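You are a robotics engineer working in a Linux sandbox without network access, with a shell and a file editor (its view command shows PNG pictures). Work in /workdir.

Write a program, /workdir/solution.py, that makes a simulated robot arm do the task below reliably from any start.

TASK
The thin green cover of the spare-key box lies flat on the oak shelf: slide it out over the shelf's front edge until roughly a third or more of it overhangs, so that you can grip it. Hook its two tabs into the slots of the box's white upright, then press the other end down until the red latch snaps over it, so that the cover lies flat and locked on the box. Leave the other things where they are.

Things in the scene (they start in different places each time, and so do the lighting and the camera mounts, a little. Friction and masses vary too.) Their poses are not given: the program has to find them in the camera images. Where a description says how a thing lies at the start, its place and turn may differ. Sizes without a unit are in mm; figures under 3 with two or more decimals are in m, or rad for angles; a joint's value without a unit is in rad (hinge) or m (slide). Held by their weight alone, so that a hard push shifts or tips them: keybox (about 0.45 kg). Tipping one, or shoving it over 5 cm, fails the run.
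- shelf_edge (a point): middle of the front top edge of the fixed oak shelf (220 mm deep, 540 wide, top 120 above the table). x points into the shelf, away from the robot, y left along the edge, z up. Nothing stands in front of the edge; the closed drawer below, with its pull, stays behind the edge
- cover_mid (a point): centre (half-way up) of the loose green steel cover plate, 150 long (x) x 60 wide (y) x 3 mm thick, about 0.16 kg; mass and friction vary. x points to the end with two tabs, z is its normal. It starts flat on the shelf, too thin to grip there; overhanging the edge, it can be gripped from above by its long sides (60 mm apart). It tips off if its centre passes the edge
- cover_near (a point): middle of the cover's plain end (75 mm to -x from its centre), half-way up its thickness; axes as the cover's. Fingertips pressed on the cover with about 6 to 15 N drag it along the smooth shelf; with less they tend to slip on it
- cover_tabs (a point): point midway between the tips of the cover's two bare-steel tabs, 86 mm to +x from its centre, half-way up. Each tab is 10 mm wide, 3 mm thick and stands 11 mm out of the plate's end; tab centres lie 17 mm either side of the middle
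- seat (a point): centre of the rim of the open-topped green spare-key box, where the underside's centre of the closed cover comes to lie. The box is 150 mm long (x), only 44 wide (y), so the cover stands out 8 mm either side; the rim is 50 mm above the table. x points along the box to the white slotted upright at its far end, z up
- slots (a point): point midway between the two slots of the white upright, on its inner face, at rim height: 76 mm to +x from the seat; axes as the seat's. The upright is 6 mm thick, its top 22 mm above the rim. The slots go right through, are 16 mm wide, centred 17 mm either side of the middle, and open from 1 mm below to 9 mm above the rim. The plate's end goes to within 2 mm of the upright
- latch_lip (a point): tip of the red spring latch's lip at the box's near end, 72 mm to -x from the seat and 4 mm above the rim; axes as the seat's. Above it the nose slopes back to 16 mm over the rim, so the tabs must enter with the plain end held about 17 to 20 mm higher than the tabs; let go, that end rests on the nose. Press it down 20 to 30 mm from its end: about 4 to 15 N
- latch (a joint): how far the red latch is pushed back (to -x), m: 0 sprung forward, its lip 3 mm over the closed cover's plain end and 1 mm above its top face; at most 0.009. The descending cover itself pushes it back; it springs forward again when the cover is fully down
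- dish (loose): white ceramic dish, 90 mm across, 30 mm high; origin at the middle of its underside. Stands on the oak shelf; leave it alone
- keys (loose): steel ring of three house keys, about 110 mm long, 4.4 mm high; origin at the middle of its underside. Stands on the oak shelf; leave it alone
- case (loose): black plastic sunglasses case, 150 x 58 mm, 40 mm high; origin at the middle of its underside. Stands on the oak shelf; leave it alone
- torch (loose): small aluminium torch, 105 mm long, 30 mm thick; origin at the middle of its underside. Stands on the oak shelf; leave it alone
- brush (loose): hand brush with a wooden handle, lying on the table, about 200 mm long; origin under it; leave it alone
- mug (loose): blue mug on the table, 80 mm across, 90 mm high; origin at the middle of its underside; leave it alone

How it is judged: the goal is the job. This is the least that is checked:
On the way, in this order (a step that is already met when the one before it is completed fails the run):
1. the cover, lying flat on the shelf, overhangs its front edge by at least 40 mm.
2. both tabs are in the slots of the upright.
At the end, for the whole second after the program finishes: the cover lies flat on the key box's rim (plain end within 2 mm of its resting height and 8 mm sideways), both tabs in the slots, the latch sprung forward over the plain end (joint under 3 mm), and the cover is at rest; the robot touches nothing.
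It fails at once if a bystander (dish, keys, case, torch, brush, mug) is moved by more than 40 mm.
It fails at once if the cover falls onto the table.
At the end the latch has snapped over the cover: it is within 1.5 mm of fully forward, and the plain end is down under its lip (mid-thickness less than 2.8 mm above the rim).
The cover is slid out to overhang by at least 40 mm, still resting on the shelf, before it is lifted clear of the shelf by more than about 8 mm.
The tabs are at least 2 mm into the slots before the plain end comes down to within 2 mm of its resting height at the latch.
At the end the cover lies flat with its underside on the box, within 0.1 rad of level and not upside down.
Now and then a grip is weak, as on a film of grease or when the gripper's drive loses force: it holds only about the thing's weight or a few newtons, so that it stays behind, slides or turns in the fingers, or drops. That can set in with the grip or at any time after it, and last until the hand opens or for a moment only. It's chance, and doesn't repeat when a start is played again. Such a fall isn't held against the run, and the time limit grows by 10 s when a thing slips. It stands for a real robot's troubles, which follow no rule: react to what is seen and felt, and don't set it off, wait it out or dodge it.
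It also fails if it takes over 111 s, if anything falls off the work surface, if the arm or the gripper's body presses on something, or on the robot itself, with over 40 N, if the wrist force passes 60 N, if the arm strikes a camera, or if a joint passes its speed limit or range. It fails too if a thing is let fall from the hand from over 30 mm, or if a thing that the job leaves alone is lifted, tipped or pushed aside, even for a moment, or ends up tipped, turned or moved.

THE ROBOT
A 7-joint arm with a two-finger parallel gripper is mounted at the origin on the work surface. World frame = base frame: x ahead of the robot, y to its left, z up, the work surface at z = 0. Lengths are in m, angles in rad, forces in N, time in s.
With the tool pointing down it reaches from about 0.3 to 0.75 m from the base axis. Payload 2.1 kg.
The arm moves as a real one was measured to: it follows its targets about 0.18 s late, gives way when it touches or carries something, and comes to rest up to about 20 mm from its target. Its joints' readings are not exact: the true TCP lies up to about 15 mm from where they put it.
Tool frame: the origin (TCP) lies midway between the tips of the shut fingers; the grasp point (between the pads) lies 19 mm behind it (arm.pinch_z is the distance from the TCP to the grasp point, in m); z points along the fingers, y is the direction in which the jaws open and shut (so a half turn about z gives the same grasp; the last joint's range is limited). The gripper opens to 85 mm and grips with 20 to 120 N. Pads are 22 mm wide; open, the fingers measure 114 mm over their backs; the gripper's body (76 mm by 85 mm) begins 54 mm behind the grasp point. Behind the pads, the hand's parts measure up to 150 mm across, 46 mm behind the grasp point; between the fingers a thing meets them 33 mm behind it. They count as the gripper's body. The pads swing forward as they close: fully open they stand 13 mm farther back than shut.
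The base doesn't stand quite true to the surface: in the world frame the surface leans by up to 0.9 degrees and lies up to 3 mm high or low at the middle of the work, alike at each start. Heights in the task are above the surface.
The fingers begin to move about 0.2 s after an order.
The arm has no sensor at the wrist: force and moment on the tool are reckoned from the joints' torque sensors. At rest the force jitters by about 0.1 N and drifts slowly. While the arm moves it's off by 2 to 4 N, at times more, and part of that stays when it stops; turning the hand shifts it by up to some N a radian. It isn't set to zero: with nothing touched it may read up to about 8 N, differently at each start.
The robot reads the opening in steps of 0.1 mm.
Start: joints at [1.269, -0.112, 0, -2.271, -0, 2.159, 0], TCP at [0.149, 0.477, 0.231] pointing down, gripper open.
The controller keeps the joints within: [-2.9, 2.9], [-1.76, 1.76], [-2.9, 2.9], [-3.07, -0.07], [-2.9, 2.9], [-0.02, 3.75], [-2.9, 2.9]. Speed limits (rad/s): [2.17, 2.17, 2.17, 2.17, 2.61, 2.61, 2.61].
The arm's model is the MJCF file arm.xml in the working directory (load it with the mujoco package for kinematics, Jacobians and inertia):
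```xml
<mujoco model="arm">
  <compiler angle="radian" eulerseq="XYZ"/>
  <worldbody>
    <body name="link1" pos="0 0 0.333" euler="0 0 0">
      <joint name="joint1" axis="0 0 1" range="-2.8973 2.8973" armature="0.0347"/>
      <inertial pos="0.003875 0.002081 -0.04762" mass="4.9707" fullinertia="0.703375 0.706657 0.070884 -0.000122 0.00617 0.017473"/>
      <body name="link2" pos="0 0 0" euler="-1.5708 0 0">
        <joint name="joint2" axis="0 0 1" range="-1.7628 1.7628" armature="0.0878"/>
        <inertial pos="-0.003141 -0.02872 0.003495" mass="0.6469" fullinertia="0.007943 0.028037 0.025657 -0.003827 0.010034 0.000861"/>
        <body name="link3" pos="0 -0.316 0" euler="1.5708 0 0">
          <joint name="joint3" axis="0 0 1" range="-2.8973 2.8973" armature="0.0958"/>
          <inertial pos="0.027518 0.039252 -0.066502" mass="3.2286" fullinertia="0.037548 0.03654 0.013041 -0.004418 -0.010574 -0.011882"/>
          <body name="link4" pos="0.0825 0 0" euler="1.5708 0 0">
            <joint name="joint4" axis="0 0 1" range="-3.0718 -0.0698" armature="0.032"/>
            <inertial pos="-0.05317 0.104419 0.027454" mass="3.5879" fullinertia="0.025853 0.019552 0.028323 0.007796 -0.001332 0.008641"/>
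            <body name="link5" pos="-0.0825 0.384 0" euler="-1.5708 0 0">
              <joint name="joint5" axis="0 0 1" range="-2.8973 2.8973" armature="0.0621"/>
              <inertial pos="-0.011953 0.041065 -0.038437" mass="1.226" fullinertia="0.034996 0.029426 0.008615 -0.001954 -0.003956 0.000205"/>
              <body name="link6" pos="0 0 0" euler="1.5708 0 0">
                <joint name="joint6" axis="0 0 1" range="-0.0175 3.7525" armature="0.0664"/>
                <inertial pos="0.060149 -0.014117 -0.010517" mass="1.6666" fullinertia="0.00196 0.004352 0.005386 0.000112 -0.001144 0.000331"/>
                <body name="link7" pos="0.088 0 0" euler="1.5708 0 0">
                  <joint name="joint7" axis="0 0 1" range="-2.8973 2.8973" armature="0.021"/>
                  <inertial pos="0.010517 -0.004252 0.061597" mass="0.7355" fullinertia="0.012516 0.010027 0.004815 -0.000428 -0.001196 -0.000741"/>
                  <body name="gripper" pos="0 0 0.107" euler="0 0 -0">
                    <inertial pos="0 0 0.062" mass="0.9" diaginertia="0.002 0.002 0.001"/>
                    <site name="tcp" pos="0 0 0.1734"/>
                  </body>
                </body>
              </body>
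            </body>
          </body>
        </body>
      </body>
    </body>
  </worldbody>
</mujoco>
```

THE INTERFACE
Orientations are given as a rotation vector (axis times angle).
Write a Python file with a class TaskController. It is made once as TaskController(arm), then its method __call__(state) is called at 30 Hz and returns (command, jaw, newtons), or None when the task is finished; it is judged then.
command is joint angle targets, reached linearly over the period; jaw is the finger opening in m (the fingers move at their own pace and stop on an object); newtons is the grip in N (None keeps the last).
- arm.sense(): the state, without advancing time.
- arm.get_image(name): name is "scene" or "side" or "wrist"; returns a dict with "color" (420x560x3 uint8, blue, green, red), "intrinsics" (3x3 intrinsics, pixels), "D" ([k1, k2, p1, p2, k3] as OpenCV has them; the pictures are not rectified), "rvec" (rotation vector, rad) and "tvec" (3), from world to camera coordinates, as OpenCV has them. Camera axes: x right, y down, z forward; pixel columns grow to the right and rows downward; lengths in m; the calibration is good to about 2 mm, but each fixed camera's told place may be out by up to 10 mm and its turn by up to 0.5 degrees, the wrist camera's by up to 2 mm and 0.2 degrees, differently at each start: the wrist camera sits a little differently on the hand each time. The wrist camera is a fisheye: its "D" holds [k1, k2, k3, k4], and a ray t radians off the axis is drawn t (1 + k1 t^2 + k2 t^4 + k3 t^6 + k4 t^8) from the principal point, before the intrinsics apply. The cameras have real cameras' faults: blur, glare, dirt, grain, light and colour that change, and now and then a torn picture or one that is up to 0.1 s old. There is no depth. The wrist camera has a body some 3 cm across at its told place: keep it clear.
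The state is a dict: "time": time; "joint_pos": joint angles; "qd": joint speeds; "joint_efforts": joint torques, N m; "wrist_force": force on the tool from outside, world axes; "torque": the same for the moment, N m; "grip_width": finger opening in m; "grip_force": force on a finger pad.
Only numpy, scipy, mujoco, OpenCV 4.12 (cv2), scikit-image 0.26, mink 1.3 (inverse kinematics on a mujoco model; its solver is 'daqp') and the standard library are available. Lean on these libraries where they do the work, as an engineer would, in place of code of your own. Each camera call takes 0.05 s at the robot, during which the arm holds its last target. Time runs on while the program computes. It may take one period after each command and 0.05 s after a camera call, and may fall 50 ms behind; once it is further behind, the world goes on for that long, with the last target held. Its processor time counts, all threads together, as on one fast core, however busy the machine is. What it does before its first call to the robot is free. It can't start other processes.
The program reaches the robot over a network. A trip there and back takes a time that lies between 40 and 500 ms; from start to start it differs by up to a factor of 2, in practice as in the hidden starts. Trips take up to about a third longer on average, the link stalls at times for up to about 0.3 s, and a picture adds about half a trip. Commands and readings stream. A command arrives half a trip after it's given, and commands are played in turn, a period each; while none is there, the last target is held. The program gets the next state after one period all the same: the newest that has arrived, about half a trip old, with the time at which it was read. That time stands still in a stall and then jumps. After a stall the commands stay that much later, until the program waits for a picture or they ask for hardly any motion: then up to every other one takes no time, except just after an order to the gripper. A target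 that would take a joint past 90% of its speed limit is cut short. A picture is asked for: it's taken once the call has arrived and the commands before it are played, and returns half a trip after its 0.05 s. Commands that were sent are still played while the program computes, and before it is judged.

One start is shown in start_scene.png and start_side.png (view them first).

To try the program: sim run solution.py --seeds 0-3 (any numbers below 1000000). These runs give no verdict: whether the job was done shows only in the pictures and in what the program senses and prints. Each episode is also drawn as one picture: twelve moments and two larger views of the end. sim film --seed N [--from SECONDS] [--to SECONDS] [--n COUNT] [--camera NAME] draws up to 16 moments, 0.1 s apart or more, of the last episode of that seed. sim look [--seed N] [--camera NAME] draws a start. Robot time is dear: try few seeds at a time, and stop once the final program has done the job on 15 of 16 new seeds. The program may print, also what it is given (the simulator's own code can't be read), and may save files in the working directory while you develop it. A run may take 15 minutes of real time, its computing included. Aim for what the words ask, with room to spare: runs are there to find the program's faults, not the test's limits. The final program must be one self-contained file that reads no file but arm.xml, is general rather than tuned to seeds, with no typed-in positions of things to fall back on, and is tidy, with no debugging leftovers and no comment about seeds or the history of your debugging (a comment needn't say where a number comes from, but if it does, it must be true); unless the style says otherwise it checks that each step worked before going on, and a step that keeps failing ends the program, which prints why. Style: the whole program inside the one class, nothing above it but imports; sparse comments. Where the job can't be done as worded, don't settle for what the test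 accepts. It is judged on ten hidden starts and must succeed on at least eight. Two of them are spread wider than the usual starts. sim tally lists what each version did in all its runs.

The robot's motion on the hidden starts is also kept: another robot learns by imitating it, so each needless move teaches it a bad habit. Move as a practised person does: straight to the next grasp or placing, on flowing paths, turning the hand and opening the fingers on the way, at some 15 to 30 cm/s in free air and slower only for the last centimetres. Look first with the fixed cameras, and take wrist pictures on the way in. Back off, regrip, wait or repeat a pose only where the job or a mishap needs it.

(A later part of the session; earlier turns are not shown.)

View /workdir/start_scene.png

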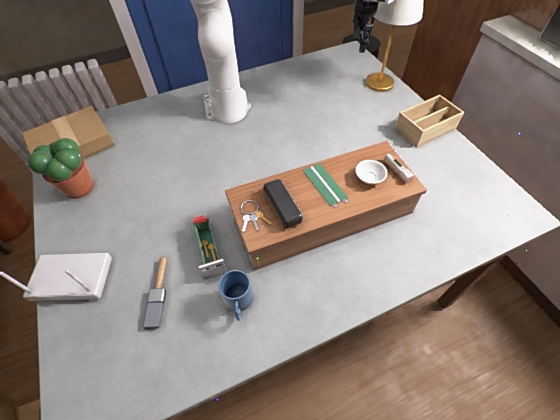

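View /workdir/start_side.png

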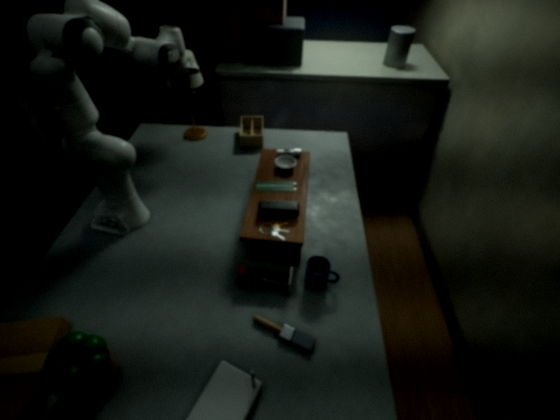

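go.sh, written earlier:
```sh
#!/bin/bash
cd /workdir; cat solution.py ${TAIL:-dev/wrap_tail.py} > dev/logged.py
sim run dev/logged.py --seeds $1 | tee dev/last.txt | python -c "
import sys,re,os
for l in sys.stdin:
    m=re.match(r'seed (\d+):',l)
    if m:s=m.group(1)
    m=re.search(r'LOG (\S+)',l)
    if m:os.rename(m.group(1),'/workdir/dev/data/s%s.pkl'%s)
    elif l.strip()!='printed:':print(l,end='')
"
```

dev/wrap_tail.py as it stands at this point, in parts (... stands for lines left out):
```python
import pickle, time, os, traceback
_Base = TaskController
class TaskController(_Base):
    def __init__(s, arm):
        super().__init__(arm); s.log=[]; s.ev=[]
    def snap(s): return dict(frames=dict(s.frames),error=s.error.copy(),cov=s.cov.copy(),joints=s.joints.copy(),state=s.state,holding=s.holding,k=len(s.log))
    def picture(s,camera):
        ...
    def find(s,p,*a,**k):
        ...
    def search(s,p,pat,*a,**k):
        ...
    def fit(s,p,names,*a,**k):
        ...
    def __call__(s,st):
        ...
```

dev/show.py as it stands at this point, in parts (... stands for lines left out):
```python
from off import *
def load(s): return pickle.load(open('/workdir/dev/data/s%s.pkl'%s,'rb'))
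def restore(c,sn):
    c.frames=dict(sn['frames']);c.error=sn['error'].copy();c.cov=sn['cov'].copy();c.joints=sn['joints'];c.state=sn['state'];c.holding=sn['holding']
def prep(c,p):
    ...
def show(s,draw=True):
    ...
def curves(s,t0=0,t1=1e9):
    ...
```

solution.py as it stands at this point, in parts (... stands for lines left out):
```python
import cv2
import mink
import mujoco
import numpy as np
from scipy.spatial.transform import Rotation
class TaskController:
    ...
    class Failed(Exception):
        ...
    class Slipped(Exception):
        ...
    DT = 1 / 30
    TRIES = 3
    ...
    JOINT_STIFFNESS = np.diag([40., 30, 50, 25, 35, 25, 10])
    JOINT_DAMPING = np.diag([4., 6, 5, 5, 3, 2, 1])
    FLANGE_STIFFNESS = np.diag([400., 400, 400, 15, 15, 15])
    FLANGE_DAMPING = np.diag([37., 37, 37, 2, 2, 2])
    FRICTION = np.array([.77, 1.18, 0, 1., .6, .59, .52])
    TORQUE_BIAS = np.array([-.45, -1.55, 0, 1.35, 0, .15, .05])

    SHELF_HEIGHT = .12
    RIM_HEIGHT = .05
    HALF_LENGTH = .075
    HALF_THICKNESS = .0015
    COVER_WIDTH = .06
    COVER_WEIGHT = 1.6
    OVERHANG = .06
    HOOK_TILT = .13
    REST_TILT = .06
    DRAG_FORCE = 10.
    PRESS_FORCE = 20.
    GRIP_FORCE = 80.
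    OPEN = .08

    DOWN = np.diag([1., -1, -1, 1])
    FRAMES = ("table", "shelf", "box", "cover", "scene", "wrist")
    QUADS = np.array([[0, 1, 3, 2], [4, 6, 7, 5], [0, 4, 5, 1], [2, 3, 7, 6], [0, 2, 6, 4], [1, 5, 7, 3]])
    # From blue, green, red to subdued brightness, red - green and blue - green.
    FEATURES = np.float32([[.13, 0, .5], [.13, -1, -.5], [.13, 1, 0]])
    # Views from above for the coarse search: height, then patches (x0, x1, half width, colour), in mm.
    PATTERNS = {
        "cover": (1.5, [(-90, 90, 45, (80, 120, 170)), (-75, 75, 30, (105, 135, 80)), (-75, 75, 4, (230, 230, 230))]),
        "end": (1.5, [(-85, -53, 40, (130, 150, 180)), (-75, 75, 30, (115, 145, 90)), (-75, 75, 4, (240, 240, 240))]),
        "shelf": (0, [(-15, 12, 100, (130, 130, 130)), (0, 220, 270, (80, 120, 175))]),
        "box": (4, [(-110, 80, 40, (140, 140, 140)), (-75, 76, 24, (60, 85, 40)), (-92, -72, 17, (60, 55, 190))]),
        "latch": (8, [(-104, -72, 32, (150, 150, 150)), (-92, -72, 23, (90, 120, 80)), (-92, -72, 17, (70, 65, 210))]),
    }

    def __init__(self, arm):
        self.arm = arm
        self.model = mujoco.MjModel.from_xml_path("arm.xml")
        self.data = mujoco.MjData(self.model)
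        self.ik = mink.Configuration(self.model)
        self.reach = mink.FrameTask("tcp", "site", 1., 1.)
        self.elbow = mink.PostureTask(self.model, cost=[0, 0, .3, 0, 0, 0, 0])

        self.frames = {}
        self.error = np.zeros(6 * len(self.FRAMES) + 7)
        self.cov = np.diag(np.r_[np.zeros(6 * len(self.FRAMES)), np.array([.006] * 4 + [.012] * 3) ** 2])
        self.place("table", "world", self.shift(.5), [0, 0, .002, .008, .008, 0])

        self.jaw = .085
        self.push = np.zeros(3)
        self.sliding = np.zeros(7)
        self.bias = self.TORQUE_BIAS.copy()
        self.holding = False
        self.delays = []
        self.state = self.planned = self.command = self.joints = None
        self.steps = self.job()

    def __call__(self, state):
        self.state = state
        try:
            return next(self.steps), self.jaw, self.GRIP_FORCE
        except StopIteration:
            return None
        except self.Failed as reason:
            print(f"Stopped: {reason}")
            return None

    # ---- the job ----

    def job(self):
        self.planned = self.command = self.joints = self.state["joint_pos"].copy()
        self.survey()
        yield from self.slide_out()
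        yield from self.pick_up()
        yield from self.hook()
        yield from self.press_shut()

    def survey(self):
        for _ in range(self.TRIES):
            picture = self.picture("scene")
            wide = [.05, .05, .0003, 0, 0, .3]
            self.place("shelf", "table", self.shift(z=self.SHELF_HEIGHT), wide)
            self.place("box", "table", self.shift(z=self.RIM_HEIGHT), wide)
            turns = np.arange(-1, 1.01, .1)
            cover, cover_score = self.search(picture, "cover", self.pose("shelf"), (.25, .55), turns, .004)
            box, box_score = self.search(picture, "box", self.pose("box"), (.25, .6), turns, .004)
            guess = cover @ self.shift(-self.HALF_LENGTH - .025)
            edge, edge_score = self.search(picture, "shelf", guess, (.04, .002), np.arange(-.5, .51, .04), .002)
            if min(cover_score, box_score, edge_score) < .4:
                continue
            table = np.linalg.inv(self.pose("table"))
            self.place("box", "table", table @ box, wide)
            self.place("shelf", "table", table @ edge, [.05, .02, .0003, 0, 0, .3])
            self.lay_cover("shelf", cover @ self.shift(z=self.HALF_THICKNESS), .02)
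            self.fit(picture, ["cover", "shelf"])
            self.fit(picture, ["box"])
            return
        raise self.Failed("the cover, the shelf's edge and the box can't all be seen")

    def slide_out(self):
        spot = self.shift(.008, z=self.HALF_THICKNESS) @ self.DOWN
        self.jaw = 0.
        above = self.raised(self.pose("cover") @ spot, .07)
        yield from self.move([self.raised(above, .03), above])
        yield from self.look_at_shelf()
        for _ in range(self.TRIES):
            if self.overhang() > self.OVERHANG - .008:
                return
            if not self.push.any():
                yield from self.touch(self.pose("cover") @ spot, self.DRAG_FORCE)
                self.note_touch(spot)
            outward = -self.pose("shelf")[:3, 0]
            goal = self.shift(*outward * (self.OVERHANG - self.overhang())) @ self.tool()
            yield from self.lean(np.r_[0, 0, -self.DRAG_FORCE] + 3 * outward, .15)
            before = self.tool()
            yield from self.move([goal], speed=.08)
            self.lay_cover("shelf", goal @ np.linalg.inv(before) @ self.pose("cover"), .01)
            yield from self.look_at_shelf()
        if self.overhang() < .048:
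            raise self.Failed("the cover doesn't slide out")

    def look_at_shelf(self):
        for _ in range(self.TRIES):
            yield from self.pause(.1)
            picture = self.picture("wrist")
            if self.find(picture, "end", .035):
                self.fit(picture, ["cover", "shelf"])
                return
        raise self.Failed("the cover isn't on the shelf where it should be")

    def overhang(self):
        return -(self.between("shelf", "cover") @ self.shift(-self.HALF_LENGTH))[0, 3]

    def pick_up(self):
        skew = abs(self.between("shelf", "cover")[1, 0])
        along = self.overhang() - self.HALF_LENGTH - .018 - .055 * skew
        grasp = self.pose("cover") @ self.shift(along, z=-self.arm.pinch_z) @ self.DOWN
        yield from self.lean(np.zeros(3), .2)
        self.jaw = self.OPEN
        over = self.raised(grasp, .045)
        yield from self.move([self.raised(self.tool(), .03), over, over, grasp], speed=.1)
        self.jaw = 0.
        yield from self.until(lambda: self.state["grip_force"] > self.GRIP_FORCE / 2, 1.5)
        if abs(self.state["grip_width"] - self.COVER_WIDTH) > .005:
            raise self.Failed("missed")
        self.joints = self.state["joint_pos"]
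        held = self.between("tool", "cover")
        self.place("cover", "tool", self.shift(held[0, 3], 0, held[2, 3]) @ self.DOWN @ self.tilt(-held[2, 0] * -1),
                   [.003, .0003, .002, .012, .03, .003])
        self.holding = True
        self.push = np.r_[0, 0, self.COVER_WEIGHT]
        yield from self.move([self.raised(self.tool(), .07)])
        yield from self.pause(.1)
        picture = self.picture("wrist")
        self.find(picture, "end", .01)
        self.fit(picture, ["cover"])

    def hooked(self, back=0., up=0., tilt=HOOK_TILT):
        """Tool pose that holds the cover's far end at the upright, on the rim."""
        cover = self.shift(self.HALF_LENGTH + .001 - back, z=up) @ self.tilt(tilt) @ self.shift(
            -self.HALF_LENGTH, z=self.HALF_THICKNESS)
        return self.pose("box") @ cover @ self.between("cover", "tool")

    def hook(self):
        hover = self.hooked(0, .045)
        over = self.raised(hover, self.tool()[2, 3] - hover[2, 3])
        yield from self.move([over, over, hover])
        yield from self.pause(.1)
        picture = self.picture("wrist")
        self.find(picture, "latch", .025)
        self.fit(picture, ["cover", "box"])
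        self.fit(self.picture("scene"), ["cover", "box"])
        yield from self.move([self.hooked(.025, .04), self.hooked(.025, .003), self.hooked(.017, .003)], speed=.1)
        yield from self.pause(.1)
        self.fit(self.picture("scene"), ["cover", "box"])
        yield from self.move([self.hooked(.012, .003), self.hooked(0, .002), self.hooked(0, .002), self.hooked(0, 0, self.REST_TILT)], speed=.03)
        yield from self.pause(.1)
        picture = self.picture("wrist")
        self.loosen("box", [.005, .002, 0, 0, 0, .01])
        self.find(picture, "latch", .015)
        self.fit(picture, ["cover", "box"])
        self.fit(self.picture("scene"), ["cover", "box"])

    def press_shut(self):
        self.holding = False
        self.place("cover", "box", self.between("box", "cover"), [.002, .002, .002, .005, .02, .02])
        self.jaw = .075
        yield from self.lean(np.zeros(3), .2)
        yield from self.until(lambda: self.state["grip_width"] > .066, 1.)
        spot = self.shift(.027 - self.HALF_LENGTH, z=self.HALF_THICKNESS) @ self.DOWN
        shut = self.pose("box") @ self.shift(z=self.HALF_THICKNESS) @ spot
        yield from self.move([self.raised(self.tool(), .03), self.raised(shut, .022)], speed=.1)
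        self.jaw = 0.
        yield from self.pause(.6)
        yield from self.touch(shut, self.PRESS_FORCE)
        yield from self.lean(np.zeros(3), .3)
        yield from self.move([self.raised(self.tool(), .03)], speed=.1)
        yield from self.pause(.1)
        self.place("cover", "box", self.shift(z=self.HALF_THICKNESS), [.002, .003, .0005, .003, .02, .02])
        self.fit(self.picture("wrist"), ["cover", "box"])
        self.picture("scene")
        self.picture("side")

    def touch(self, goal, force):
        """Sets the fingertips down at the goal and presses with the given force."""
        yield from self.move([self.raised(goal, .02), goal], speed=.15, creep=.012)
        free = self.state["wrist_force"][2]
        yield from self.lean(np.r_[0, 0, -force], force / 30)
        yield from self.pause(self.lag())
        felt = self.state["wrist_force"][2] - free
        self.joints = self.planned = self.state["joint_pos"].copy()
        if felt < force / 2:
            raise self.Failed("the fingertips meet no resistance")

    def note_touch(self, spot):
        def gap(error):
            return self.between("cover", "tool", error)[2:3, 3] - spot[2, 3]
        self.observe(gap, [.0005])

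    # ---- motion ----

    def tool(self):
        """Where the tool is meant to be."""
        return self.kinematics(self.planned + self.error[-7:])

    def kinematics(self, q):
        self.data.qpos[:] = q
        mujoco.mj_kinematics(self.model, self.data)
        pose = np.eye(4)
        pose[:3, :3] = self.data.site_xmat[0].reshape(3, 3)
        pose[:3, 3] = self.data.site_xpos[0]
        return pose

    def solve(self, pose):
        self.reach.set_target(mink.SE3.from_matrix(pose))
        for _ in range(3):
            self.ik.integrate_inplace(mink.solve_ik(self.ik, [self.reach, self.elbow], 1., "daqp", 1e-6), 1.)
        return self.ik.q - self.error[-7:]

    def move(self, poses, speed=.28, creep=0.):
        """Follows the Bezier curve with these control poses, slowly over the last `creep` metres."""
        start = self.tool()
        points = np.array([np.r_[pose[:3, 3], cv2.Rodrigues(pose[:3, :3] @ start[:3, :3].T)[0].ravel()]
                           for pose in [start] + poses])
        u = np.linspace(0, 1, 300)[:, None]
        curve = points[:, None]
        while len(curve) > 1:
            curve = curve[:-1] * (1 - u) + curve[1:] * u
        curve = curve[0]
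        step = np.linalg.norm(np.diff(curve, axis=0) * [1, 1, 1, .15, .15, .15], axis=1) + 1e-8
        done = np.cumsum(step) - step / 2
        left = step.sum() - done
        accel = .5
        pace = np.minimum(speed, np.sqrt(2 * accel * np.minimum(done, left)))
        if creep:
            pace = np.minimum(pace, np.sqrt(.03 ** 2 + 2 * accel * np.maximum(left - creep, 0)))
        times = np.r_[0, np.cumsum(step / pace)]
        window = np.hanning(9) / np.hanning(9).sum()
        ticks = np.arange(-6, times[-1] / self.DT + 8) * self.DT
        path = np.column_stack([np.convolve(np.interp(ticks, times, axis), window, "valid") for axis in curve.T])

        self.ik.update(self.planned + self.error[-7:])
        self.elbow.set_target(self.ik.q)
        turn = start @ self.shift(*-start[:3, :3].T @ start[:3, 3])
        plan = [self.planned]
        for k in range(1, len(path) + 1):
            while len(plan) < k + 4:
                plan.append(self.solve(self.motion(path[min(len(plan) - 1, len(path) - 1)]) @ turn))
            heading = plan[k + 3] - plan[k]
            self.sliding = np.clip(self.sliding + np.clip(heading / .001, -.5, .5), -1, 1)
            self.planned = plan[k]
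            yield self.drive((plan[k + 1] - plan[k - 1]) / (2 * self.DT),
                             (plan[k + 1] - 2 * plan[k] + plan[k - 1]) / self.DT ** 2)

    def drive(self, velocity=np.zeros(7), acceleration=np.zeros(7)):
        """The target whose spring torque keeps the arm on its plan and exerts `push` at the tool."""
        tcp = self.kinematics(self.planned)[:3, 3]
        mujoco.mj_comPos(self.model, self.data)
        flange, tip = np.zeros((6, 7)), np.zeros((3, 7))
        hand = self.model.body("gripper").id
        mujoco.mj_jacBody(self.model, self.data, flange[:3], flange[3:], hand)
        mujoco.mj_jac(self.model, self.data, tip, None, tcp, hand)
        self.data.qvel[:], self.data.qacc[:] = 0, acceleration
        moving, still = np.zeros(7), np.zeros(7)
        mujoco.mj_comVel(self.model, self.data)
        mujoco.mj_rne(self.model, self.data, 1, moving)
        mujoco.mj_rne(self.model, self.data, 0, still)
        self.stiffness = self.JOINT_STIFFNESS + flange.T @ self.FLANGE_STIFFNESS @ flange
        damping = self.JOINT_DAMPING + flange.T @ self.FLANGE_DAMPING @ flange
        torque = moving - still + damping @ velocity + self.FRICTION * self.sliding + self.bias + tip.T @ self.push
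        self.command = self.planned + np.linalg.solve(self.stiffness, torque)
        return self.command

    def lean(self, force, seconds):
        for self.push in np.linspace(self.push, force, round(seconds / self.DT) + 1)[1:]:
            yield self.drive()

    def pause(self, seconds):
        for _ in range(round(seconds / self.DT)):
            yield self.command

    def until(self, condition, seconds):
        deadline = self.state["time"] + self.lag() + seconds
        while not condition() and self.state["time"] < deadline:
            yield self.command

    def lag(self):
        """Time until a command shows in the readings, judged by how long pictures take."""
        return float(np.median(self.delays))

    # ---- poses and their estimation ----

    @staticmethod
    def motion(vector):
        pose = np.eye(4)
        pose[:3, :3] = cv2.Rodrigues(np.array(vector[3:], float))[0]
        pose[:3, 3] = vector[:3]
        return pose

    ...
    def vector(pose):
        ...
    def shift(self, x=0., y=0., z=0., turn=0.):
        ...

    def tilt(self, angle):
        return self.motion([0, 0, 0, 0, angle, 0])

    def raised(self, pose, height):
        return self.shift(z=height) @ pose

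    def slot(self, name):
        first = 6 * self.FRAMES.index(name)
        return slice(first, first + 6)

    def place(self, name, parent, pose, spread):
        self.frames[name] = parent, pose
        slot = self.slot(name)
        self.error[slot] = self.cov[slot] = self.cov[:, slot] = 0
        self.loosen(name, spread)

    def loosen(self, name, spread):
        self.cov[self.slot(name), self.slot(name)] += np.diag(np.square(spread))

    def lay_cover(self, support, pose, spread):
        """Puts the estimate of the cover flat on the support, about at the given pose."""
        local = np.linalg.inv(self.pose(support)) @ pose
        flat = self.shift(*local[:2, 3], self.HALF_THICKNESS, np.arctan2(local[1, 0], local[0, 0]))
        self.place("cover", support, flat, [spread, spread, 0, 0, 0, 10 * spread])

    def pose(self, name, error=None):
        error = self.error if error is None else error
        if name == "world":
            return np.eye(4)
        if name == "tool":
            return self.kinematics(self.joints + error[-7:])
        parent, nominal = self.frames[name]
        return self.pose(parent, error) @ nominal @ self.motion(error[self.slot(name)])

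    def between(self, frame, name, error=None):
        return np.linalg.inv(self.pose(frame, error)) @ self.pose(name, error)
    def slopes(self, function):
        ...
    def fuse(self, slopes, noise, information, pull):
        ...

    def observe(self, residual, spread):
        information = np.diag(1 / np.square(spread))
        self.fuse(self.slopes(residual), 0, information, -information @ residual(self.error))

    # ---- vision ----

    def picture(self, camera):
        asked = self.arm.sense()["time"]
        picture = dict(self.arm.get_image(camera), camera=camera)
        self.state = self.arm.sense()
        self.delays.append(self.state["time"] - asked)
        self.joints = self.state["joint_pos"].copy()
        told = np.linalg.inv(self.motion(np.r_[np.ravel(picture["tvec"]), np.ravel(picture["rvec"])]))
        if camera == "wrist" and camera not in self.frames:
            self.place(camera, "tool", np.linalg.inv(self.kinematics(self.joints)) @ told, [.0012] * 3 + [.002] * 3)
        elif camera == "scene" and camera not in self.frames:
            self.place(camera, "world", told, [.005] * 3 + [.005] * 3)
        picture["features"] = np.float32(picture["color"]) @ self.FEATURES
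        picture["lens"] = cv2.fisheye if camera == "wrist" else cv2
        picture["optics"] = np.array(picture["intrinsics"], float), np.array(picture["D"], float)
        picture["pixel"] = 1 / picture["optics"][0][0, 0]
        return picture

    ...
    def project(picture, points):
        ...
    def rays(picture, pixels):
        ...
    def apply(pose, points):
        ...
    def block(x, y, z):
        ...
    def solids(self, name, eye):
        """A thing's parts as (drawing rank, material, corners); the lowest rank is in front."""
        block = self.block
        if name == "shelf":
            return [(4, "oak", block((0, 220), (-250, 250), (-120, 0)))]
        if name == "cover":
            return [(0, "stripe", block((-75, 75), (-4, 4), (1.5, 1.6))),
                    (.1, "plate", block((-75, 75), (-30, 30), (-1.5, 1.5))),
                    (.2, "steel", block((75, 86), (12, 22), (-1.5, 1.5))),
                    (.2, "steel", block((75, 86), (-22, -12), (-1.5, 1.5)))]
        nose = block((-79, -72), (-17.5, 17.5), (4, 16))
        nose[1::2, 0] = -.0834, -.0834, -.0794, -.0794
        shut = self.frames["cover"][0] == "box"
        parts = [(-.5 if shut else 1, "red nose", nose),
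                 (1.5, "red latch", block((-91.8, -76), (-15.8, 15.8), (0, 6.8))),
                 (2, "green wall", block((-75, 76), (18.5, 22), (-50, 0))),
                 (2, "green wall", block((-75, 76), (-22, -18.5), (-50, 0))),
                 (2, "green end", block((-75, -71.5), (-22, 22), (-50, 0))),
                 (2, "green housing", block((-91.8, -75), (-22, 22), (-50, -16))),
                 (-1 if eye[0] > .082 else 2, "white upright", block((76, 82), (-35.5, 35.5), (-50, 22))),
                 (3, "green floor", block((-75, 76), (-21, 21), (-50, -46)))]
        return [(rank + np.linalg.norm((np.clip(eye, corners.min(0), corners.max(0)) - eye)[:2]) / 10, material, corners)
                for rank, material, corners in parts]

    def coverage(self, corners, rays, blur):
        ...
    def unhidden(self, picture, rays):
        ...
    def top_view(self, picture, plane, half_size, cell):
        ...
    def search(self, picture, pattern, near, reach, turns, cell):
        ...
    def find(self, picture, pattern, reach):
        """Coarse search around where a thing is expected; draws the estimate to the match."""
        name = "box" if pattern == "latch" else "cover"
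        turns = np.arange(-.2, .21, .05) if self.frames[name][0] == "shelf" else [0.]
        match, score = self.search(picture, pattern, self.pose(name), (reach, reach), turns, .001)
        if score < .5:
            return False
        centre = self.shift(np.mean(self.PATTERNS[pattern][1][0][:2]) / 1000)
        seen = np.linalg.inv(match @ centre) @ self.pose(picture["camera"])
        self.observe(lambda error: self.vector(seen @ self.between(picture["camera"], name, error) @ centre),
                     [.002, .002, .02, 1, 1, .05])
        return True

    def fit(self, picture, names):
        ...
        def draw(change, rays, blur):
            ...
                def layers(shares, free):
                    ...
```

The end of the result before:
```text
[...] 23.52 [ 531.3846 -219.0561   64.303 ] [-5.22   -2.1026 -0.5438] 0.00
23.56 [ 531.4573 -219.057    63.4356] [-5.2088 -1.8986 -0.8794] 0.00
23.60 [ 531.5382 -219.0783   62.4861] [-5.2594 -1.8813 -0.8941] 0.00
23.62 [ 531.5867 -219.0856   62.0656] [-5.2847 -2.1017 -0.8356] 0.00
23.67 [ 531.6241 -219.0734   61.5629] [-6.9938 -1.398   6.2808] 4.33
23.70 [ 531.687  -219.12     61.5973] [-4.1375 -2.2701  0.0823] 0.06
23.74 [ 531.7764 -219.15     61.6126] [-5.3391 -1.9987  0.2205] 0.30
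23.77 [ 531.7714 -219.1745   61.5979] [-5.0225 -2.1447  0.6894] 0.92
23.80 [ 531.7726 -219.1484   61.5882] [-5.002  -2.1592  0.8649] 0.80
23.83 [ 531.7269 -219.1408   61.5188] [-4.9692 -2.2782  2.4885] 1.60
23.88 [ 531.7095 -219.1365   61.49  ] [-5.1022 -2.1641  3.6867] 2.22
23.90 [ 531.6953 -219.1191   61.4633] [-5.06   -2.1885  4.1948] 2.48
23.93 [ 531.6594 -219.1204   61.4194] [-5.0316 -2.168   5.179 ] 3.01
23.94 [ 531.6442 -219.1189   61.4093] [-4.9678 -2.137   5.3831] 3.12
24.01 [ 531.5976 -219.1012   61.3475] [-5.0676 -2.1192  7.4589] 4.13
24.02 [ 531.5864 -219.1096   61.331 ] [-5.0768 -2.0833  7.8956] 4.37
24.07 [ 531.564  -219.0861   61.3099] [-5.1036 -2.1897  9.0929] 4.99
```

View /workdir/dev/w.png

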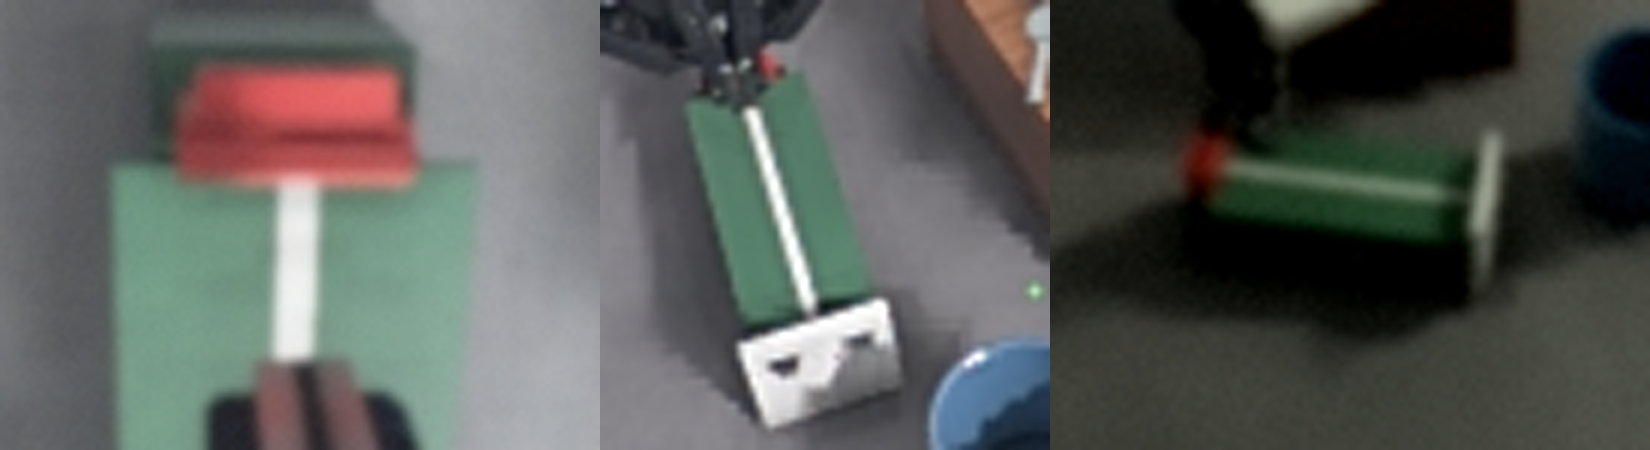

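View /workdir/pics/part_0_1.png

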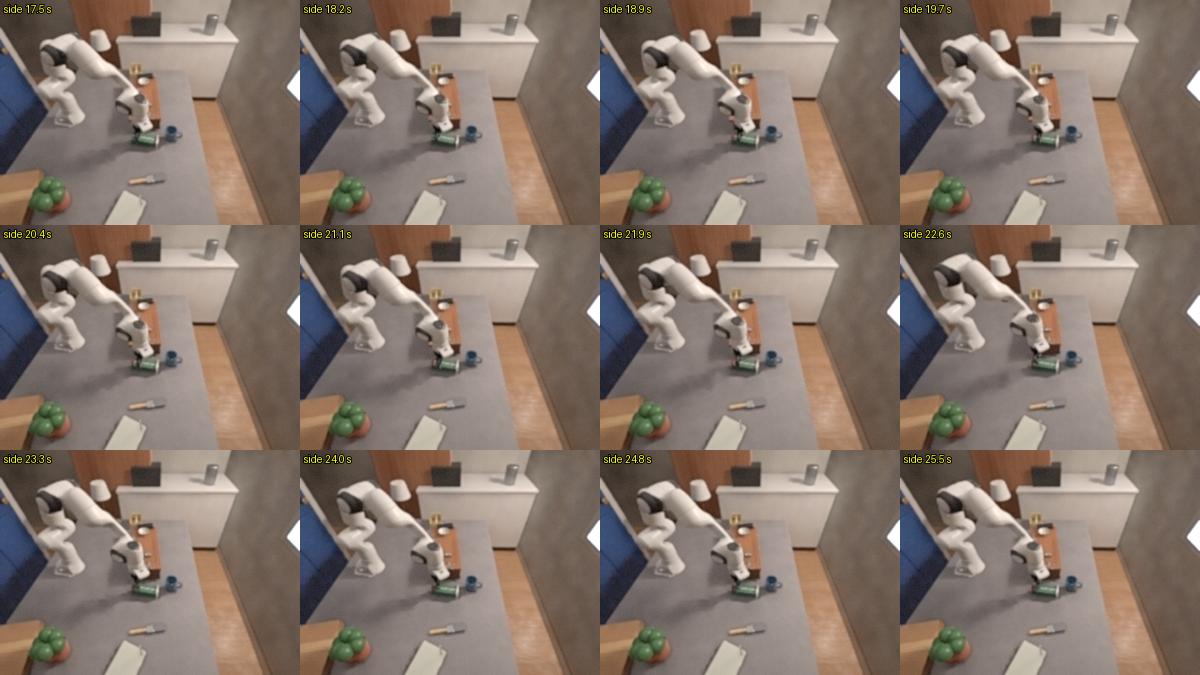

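```bash
cd /workdir; python - <<'E'
s=open('solution.py').read()
a=s.index("    def __call__(");b=s.index("    # ---- motion ----")
s=s[:a]+'''    def __call__(self, state):
        self.state = state
        try:
            return next(self.steps), self.jaw, self.GRIP_FORCE
        except StopIteration:
            return None
        except self.Failed as reason:
            print(f"Stopped: {reason}")
            return None

    # ---- the job ----

    def job(self):
        self.planned = self.command = self.joints = self.state["joint_pos"].copy()
        self.survey()
        yield from self.approach()
        for _ in range(self.TRIES + 1):
            try:
                support = self.support()
                if support == "shelf":
                    yield from self.slide_out()
                yield from self.pick_up()
                if support != "box":
                    yield from self.carry()
                yield from self.hook()
                break
            except self.Slipped as mishap:
                print(f"Gripping again: {mishap}")
                yield from self.recover()
        else:
            raise self.Failed("the cover keeps slipping")
        yield from self.press_shut()
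        print("The cover is latched on the box.")

    def survey(self):
        wide = [.05, .05, .0003, 0, 0, .3]
        turns = np.arange(-1, 1.01, .1)
        for _ in range(self.TRIES):
            picture = self.picture("scene")
            table = self.pose("table")
            cover, cover_score = self.search(picture, "cover", self.raised(table, self.SHELF_HEIGHT), (.25, .55), turns, .004)
            box, box_score = self.search(picture, "box", self.raised(table, self.RIM_HEIGHT), (.25, .6), turns, .004)
            edge, edge_score = self.search(picture, "edge", cover @ self.shift(-self.HALF_LENGTH - .035), (.05, .002),
                                           np.arange(-.5, .51, .04), .002)
            if min(cover_score, box_score, edge_score) > .4:
                self.place("box", "table", np.linalg.inv(table) @ box, wide)
                self.place("shelf", "table", np.linalg.inv(table) @ edge, wide)
                self.lay_cover("shelf", cover, .02)
                self.fit(picture, ["cover", "shelf"])
                self.fit(picture, ["box"])
                return
        raise self.Failed("the cover, the shelf's edge and the box can't all be seen")

    def approach(self):
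        """Brings the hand over the lying cover and looks at it closely."""
        self.jaw = 0. if self.needs_sliding() else self.OPEN
        above = self.raised(self.fingertips(.008 if self.needs_sliding() else -.02), .07)
        height = max(self.tool()[2, 3], above[2, 3] + .03)
        yield from self.move([self.at_height(above, height), above])
        if not (yield from self.locate_cover()):
            raise self.Failed("the wrist camera doesn't find the cover")

    def slide_out(self):
        for _ in range(self.TRIES):
            if not self.needs_sliding():
                return
            if not self.push.any():
                yield from self.touch(self.fingertips(.008), self.DRAG_FORCE)
            outward = -self.pose("shelf")[:3, 0]
            slide = self.shift(*outward * (self.OVERHANG - self.overhang()))
            yield from self.lean(self.SHELF_FRICTION * outward - [0, 0, self.DRAG_FORCE], .1)
            yield from self.move([slide @ self.tool()], speed=.1)
            self.lay_cover("shelf", slide @ self.pose("cover"), .01)
            if not (yield from self.locate_cover()):
                raise self.Failed("the cover is lost from sight while it slides")
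            if self.state["grip_force"] > 1:
                self.observe(lambda error: self.between("cover", "tool", error)[2:3, 3] - self.HALF_THICKNESS, [.0005])
        if self.needs_sliding():
            raise self.Failed("the cover doesn't slide out")

    def pick_up(self):
        support = self.support()
        along, depth = -.035, self.arm.pinch_z
        if support == "shelf":
            along = self.overhang() - self.HALF_LENGTH - .018 - .055 * abs(self.between("shelf", "cover")[1, 0])
        elif support == "table":
            depth = .007
        grasp = self.pose("cover") @ self.shift(along, z=-depth) @ self.DOWN
        path = [grasp]
        if self.between("cover", "tool")[2, 3] > -.005:
            over = self.at_height(grasp, self.pose("cover")[2, 3] + .028)
            path = [self.raised(self.tool(), .03)] * (self.jaw < self.OPEN) + [over, over, grasp]
        self.jaw = self.OPEN
        yield from self.lean(np.zeros(3), .2 * self.push.any())
        yield from self.move(path, speed=.15, jaw=0.)
        yield from self.until(lambda: self.state["grip_force"] > self.GRIP_FORCE / 2, .8)
        self.joints = self.state["joint_pos"]
        held = self.between("tool", "cover")
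        self.rest = self.tool()
        if self.state["grip_force"] < self.GRIP_FORCE / 2 or abs(self.state["grip_width"] - self.COVER_WIDTH) > .008:
            raise self.Slipped("the fingers don't hold the cover firmly")
        self.place("cover", "tool", self.shift(held[0, 3], 0, held[2, 3]) @ self.DOWN @ self.tilt(held[2, 0]),
                   [.003, .0003, .002, .012, .02, .003])
        self.push = np.r_[0, 0, self.COVER_WEIGHT]
        lift = .008 if support == "box" else self.CARRY_HEIGHT - self.pose("cover")[2, 3]
        yield from self.move([self.raised(self.tool(), lift)])
        picture = yield from self.look("wrist")
        if not self.sits_in_hand(picture, .006):
            raise self.Slipped("the cover hasn't come up with the hand")
        self.fit(picture, ["cover"])

    def carry(self):
        hover = self.hooked(.012, .1, 0.)
        over = self.at_height(hover, self.tool()[2, 3])
        yield from self.move([over, over, hover])
        self.rest = self.hooked(.05, 0., .17)
        for _ in range(self.TRIES):
            picture = yield from self.look("wrist")
            if not self.sits_in_hand(picture, .003):
                raise self.Slipped("the cover has turned in the fingers")
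            if self.find(picture, "latch", .025):
                self.fit(picture, ["cover", "box"])
                return
        raise self.Failed("the wrist camera doesn't find the latch")

    def hook(self):
        for _ in range(self.TRIES):
            self.rest = self.hooked(.05, 0., .17)
            entry = self.hooked(.018, .003)
            yield from self.move([self.at_height(entry, max(self.tool()[2, 3] - .03, entry[2, 3])), entry], speed=.2, creep=.004)
            self.fit((yield from self.look("scene")), ["cover", "box"])
            home = self.hooked(0., .002)
            yield from self.move([self.hooked(.014, .002), home, home, self.hooked(0., 0., self.REST_TILT)], speed=.04)

            picture = yield from self.look("wrist")
            firm = self.sits_in_hand(picture, .003)
            self.loosen("box", [.005, .002, 0, 0, 0, .01])
            if not firm:
                self.loosen("cover", [.01, 0, .003, 0, .02, 0])
            if (firm or self.find(picture, "end", .02)) and self.find(picture, "latch", .015):
                self.fit(picture, ["cover", "box"])
                if abs(self.between("box", "cover")[0, 3]) < .005:
                    return
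            if not firm:
                raise self.Slipped("the cover has slid in the fingers")
            print("Hooking again: the tabs have missed the slots")
        raise self.Failed("the tabs don't go into the slots")

    def press_shut(self):
        self.place("cover", "box", self.shift(z=self.HALF_THICKNESS), [.002, .003, .0005, .003, .02, .02])
        spot = self.fingertips(.027 - self.HALF_LENGTH)
        self.jaw = self.COVER_WIDTH + .012
        yield from self.lean(np.zeros(3), .35)
        yield from self.move([self.raised(self.tool(), .025), self.raised(spot, .018)], speed=.15, jaw=0.)
        yield from self.pause(.3)
        for attempt in range(self.TRIES):
            yield from self.touch(spot, self.PRESS_FORCE + 4 * attempt)
            yield from self.pause(.1)
            yield from self.lean(np.zeros(3), .2)
            yield from self.move([self.raised(spot, .03)], speed=.15)
            picture = yield from self.look("wrist")
            self.loosen("box", [.002, .001, 0, 0, 0, .005])
            self.fit(picture, ["cover", "box"])
            if self.lip_overlap(picture) > .0015:
                return
            spot = self.fingertips(.027 - self.HALF_LENGTH)
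        raise self.Failed("the latch doesn't snap over the cover")

    def recover(self):
        """After a slip: sets the cover down if it is still between the fingers, and finds it again."""
        yield from self.pause(self.lag())
        self.planned = self.state["joint_pos"].copy()
        guess = self.pose("cover")
        if self.state["grip_width"] > self.COVER_WIDTH / 2:
            guess = self.rest @ self.between("tool", "cover") if self.support() == "tool" else guess
            self.place("cover", "world", guess, np.zeros(6))
            height = max(self.tool()[2, 3] - .03, self.rest[2, 3] + .005)
            yield from self.move([self.at_height(self.rest, height), self.rest], speed=.1, creep=.01)
            self.jaw = self.OPEN
            yield from self.lean(np.zeros(3), .4)
            support = min(("shelf", "box", "table"), key=lambda name: abs(self.between(name, "cover")[2, 3]))
            self.lay_cover(support, guess, .02)
            if (yield from self.locate_cover()) and not self.needs_sliding():
                return
        self.place("cover", "world", guess, np.zeros(6))
        self.jaw, self.push = self.OPEN, np.zeros(3)
        yield from self.move([self.at_height(self.tool(), self.CARRY_HEIGHT + .02)])
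        yield from self.seek_cover(guess)
        yield from self.approach()

    def seek_cover(self, guess):
        """Looks for the cover on whatever it may have fallen on."""
        for camera in ("scene", "wrist"):
            picture = yield from self.look(camera)
            matches = []
            for support, pattern in (("shelf", "cover"), ("box", "fallen"), ("table", "fallen")):
                self.lay_cover(support, guess, 0.)
                near = self.pose("cover") if support != "box" else self.pose("box") @ self.shift(-.03, z=.007)
                reach = (.25, .25) if support != "box" else (.05, .02)
                pose, score = self.search(picture, pattern, near, reach, np.arange(-1.5, 1.51, .1), .004)
                x, y = (np.linalg.inv(self.pose("shelf")) @ pose)[:2, 3]
                if support != "shelf" or 0 < x < .22:
                    matches.append((score, support, pose))
            score, support, pose = max(matches, key=lambda match: match[0])
            if score > .6:
                self.lay_cover(support, pose, .02)
                self.fit(picture, ["cover"] + [support] * (support != "table"))
                return
        raise self.Failed("the cover has dropped and isn't seen lying flat, right side up")

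    def locate_cover(self):
        """Refines the lying cover's pose with the wrist camera; says whether it was found."""
        for _ in range(2):
            picture = yield from self.look("wrist")
            if self.find(picture, "end", .035):
                self.fit(picture, ["cover"] + [self.support()] * (self.support() != "table"))
                return True
        return False

    def touch(self, goal, force):
        """Sets the fingertips down at the goal and presses with the given force."""
        yield from self.move([self.raised(goal, .015), goal], speed=.2, creep=.008)
        yield from self.lean(np.r_[0, 0, -force], force / 40)

    def support(self):
        return self.frames["cover"][0]

    def overhang(self):
        return -(self.between("shelf", "cover") @ self.shift(-self.HALF_LENGTH))[0, 3]

    def needs_sliding(self):
        return self.support() == "shelf" and self.overhang() < self.OVERHANG - .008

    def fingertips(self, along):
        """Tool pose with the shut fingers' tips on the cover's centre line."""
        return self.pose("cover") @ self.shift(along, z=self.HALF_THICKNESS) @ self.DOWN

    def hooked(self, back, up, tilt=HOOK_TILT):
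        """Tool pose that holds the cover's far end this far back from the upright and up from the rim."""
        far_end = self.shift(self.HALF_LENGTH + .001 - back, z=up) @ self.tilt(tilt)
        return self.pose("box") @ far_end @ self.shift(-self.HALF_LENGTH, z=self.HALF_THICKNESS) @ self.between("cover", "tool")

    def sits_in_hand(self, picture, tolerance):
        match, score = self.search(picture, "end", self.pose("cover"), (.02, .004), [0.], .001)
        return score > .45 and abs((np.linalg.inv(self.pose("cover")) @ match)[0, 3]) < tolerance + .0005

    def lip_overlap(self, picture):
        """How far the red lip reaches over the plain end, whose corners show on either side of it."""
        cell = .0004
        plane = self.pose("cover") @ self.shift(-self.HALF_LENGTH, z=self.HALF_THICKNESS)
        slope = np.gradient(cv2.GaussianBlur(self.top_view(picture, plane, (.007, .028), cell), (0, 0), 1.5), axis=0)
        aside = abs(np.linspace(-.028, .028, slope.shape[1]))
        end = np.linalg.norm(slope[:, aside > .024], axis=2).mean(1).argmax()
        lip = slope[:, (aside > .006) & (aside < .014), 1].mean(1).argmin()
        return (lip - end) * cell

'''+s[b:]
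s=s.replace('''    def move(self, poses, speed=.28, creep=0.):
        """Follows the Bezier curve with these control poses, slowly over the last `creep` metres."""''','''    def move(self, poses, speed=.28, creep=0., jaw=None):
        """Follows the Bezier curve with these control poses, slowly over the last `creep` metres.

        A jaw opening is ordered early, so that the fingers start to move on arrival.
        """''')
s=s.replace("        accel = .5\n","").replace("2 * accel *","2 * self.ACCELERATION *")
s=s.replace('''            self.planned = plan[k]
''','''            self.planned = plan[k]
            if jaw is not None and k > len(path) - 6:
                self.jaw = jaw
            if self.support() == "tool" and self.state["grip_width"] < self.COVER_WIDTH / 2:
                raise self.Slipped("the cover has left the fingers")
''')
s=s.replace('''    def lean(self, force, seconds):
        for self.push in np.linspace(self.push, force, round(seconds / self.DT) + 1)[1:]:
            yield self.drive()''','''    def lean(self, force, seconds):
        for push in np.linspace(self.push, force, round(seconds / self.DT) + 1)[1:]:
            self.push = push
            yield self.drive()''')
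s=s.replace('''    def slot(self''','''    def at_height(self, pose, height):
        return self.raised(pose, height - pose[2, 3])

    def slot(self''')
a=s.index("    def lay_cover(");b=s.index("    def pose(self")
s=s[:a]+'''    def lay_cover(self, support, pose, spread):
        """Lays the estimate of the cover on the support, about at the given pose."""
        local = np.linalg.inv(self.pose(support)) @ pose
        lying = self.shift(*local[:2, 3], self.HALF_THICKNESS, np.arctan2(local[1, 0], local[0, 0]))
        unsure = 0.
        if support == "box":
            # Its tabs lie on the rim and its other end on top of the latch.
            lying = lying @ self.shift(.086) @ self.tilt(.016 / np.clip(.165 + local[0, 3], .08, .2)) @ self.shift(-.086)
            unsure = .002
        self.place("cover", support, lying, [spread, spread, unsure, 0, 10 * unsure, 10 * spread])

'''+s[b:]
s=s.replace('''    def picture(self, camera):''','''    def look(self, camera):
        # A picture can be a little old, so the arm has to be still by then.
        yield from self.pause(.1)
        return self.picture(camera)

    def picture(self, camera):''')
s=s.replace('''        shut = self.frames["cover"][0] == "box"
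''','''        shut = self.support() == "box" and self.between("box", "cover")[2, 3] < .004
''')
s=s.replace('''if self.frames[name][0] == "shelf" else [0.]''','''if name == "cover" and self.support() != "tool" else [0.]''')
s=s.replace('''"shelf": (0, [''','''"edge": (0, [''').replace('''        "end": (1.5,''','''        "fallen": (1.5, [(-90, 90, 45, (130, 130, 130)), (-75, 75, 30, (100, 130, 75)), (-75, 75, 4, (230, 230, 230))]),
        "end": (1.5,''')
s=s.replace("    PRESS_FORCE = 20.\n","    SHELF_FRICTION = 3.\n    PRESS_FORCE = 14.\n").replace("    TRIES = 3\n","    TRIES = 3\n    ACCELERATION = .7\n").replace("    OVERHANG = .06\n","    OVERHANG = .06\n    CARRY_HEIGHT = .19\n")
s=s.replace("        self.holding = False\n","").replace("self.command = self.joints = None","self.command = self.joints = self.rest = None")
open('solution.py','w').write(s)
E
sed -i 's/,holding=s.holding//' dev/wrap_tail.py; sed -i "s/;c.holding=sn\['holding'\]//" dev/show.py
python - <<'E'
s=open('/workdir/dev/wrap_tail.py').read()
s=s.replace("    def __call__","    def lip_overlap(s,p):\n        r=super().lip_overlap(p);print('lip %.1f'%(r*1e3));return r\n    def __call__")
open('/workdir/dev/wrap_tail.py','w').write(s)
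E
cat > dev/summ.py <<'E'
from show import *
rows=[]
seeds=[s for a in sys.argv[1:] for s in(range(int(a.split('-')[0]),int(a.split('-')[-1])+1))]
for s in seeds:
    log,ev=load(s);c=TC(Fake());tr=[];sc=[];fits=[];last=None;entry=None
    for e in ev:
        if e['kind']=='picture':
            p=prep(c,e['pic']);k=e['after']['k'];where=log[k-1]['where'].split('/')[0] if k else ''
            if k:tr.append(c.vector(np.linalg.inv(c.kinematics(log[k-1]['plan']))@c.kinematics(e['after']['joints']))[:3]*1e3)
        if e['kind']=='search':sc.append('%s%.0f'%(e['pat'][:2],e['r'][1]*100))
        if e['kind']=='fit':
            o=[]
            for sn in(e['before'],e['after']):restore(c,sn);o.append(c.vector(c.between('box','cover')@c.shift(.075,z=-.0015))*1e3)
            if where in('hook','press_shut'):fits.append('%s%s>%s'%(p['camera'][0],o[0][:3].round(1),o[1][:3].round(1)))
            if where=='slide_out':fits.append('oh%.0f'%(c.overhang()*1e3))
            if where=='hook' and p['camera']=='scene':entry=overlay(c,p,['cover','box'])
            if p['camera']=='wrist':last=cv2.resize(cv2.getRectSubPix(p['color'],(104,120),(298,215)),(390,450),interpolation=cv2.INTER_CUBIC)
    pr=[l for l in log if l['where'].startswith('press') and l['grip_force']>4 and l['grip_width']<.01];dz=np.nan
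    if pr:c.joints=pr[-1]['joint_pos'];dz=c.between('box','tool')[2,3]*1e3-3
    print(s,'T%.1f'%log[-1]['time'],' '.join(sc),'pressdz %.1f'%dz,'\n    ',' '.join(fits),'\n     track',' '.join('%.1f,%.1f,%.1f'%tuple(t) for t in tr),'dq',(c.error[-7:]*1e3).round())
    for im in(entry,last):
        im=np.zeros((450,390,3),np.uint8) if im is None else im;cv2.putText(im,str(s),(5,25),0,.9,(0,255,255),2);rows.append(cv2.resize(im,(260,300),interpolation=cv2.INTER_AREA))
sheet(rows,6 if len(rows)<=24 else 8)
E
dev/go.sh 2-7; python dev/summ.py 2-7
```

View /workdir/dev/v.png

```text
seed 2: ran (21.51 s, 1.26 s of it while the program computed)
  peaks (forces smoothed over 0.04 s; joint_speed as a share of its limit): {'wrist_N': 13.81, 'joint_speed': 0.32}
    lip 2.4
    The cover is latched on the box.
seed 3: ran (28.18 s, 1.71 s of it while the program computed)
  peaks (forces smoothed over 0.04 s; joint_speed as a share of its limit): {'wrist_N': 14.33, 'joint_speed': 0.29}
    Gripping again: the cover hasn't come up with the hand
    lip 2.8
    The cover is latched on the box.
seed 4: ran (21.54 s, 1.22 s of it while the program computed)
  peaks (forces smoothed over 0.04 s; joint_speed as a share of its limit): {'wrist_N': 14.04, 'joint_speed': 0.28}
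    lip 2.4
    The cover is latched on the box.
seed 5: ran (25.59 s, 1.23 s of it while the program computed)
  peaks (forces smoothed over 0.04 s; joint_speed as a share of its limit): {'wrist_N': 13.34, 'joint_speed': 0.3}
    Hooking again: the tabs have missed the slots
    Hooking again: the tabs have missed the slots
    Hooking again: the tabs have missed the slots
    Stopped: the tabs don't go into the slots
seed 6: ran (21.43 s, 1.23 s of it while the program computed)
  peaks (forces smoothed over 0.04 s; joint_speed as a share of its limit): {'wrist_N': 15.1, 'joint_speed': 0.33}
    lip 2.8
    The cover is latched on the box.
seed 7: ran (21.57 s, 1.23 s of it while the program computed)
  peaks (forces smoothed over 0.04 s; joint_speed as a share of its limit): {'wrist_N': 13.68, 'joint_speed': 0.27}
    lip 2.8
    The cover is latched on the box.
seed 2 drawn, picture: /workdir/pics/film_12_2.png
seed 3 drawn, picture: /workdir/pics/film_12_3.png
seed 4 drawn, picture: /workdir/pics/film_12_4.png
seed 5 drawn, picture: /workdir/pics/film_12_5.png
seed 6 drawn, picture: /workdir/pics/film_12_6.png
seed 7 drawn, picture: /workdir/pics/film_12_7.png
6 run
2 T19.5 co93 bo69 ed87 en95 en86 en83 en75 la89 en68 la84 pressdz -0.5 
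     oh59 s[58.9  0.9  2.3]>[58.4  1.4  4. ] w[76.3  0.1  1.8]>[73.8 -0.1  1.2] w[75. -0.  0.]>[75.  -1.5  0.6] 
     track 1.1,-1.2,0.9 0.9,-1.3,-1.1 -0.6,0.1,-0.8 -0.7,-0.2,1.2 1.0,-1.1,0.8 -0.7,0.8,-1.6 -1.0,0.8,-1.4 dq [ 2.  5.  4. -5. 38. -6. -0.]
3 T26.2 co94 bo75 ed91 en94 en91 en52 co79 fa37 fa70 en89 en82 en75 la89 en67 la87 pressdz -0.1 
     oh59 s[59.2  0.7  2.5]>[58.8  1.4  2.7] w[76.2 -0.3  2.2]>[73.6 -0.7  1.1] w[75.  0.  0.]>[74.7 -1.1  0.5] 
     track 1.4,-1.2,1.1 0.8,-1.4,-0.9 1.1,-0.2,-4.1 -0.1,0.3,-0.6 0.9,0.2,0.8 -0.3,0.4,-0.9 -0.9,1.0,1.4 1.3,-0.9,0.6 0.1,0.8,-2.0 -0.7,0.6,-1.0 dq [ 0.  9.  4. -2. 33. -8. -2.]
4 T19.6 co95 bo72 ed93 en95 en90 en81 en75 la89 en65 la86 pressdz -0.2 
     oh56 s[59.2  0.7  3.3]>[59.4  0.7  4.8] w[76.1  0.1  2.2]>[73.9  0.2  1.2] w[75. -0. -0.]>[75.5 -1.7  0.8] 
     track 1.4,-1.2,1.3 2.8,-1.8,-2.5 -0.3,-0.4,-1.0 -0.1,0.2,-0.2 1.2,-0.9,-0.2 -0.1,0.8,-1.9 -0.5,1.2,-1.7 dq [ -1.   6.   3.   1.  39. -12.   1.]
5 T23.6 co93 bo75 ed81 en95 en82 en79 en65 la89 en66 la47 en66 la47 en65 la48 pressdz nan 
     oh58 s[59.3  0.7  3. ]>[60.2 -1.4  6.6] s[59.7 -0.3  5.4]>[49.5 -1.   5.8] s[59.9 -0.3  5.6]>[50.  -1.6  5.8] 
     track 1.1,-1.0,0.8 1.4,-1.3,-1.3 -0.4,0.0,-1.9 0.1,-0.1,0.6 1.3,-0.9,0.1 -1.0,1.3,-6.3 1.4,0.1,-2.1 -0.8,1.4,-5.8 1.5,0.2,-2.2 -0.6,1.5,-5.6 dq [  0.   5.   1.  -1.  31. -11.  10.]
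6 T19.5 co92 bo74 ed84 en95 en88 en89 en76 la89 en65 la86 pressdz 1.0 
     oh56 s[59.8  0.7  4.2]>[60.3  2.7  3.3] w[76.1  0.6  3.9]>[74.7 -1.4  3.9] w[75. -0.  0.]>[75.7 -1.9 -0.8] 
     track 1.1,-0.6,0.5 -0.3,-0.9,-0.1 -1.2,0.3,-1.5 0.1,-0.8,1.2 1.7,-0.8,-0.9 1.8,0.8,-3.4 -0.8,0.5,-1.4 dq [  2.   6.   8.  11.  31. -34.   0.]
7 T19.7 co93 bo75 ed93 en95 en88 en85 en75 la90 en63 la87 pressdz -1.5 
     oh58 s[59.5  0.8  2.1]>[59.3  0.7  2.7] w[76.4  0.3  1. ]>[74.3  1.8  0.6] w[75. -0.  0.]>[75.5  0.9  0.9] 
     track 1.2,-1.3,1.2 0.6,-1.5,-1.0 -0.5,0.1,-0.6 -0.6,0.5,1.8 1.7,-1.0,0.9 0.4,0.5,-0.9 -0.4,0.3,-0.7 dq [ -0.   7.   3.  -0.  36. -15.   3.]
```

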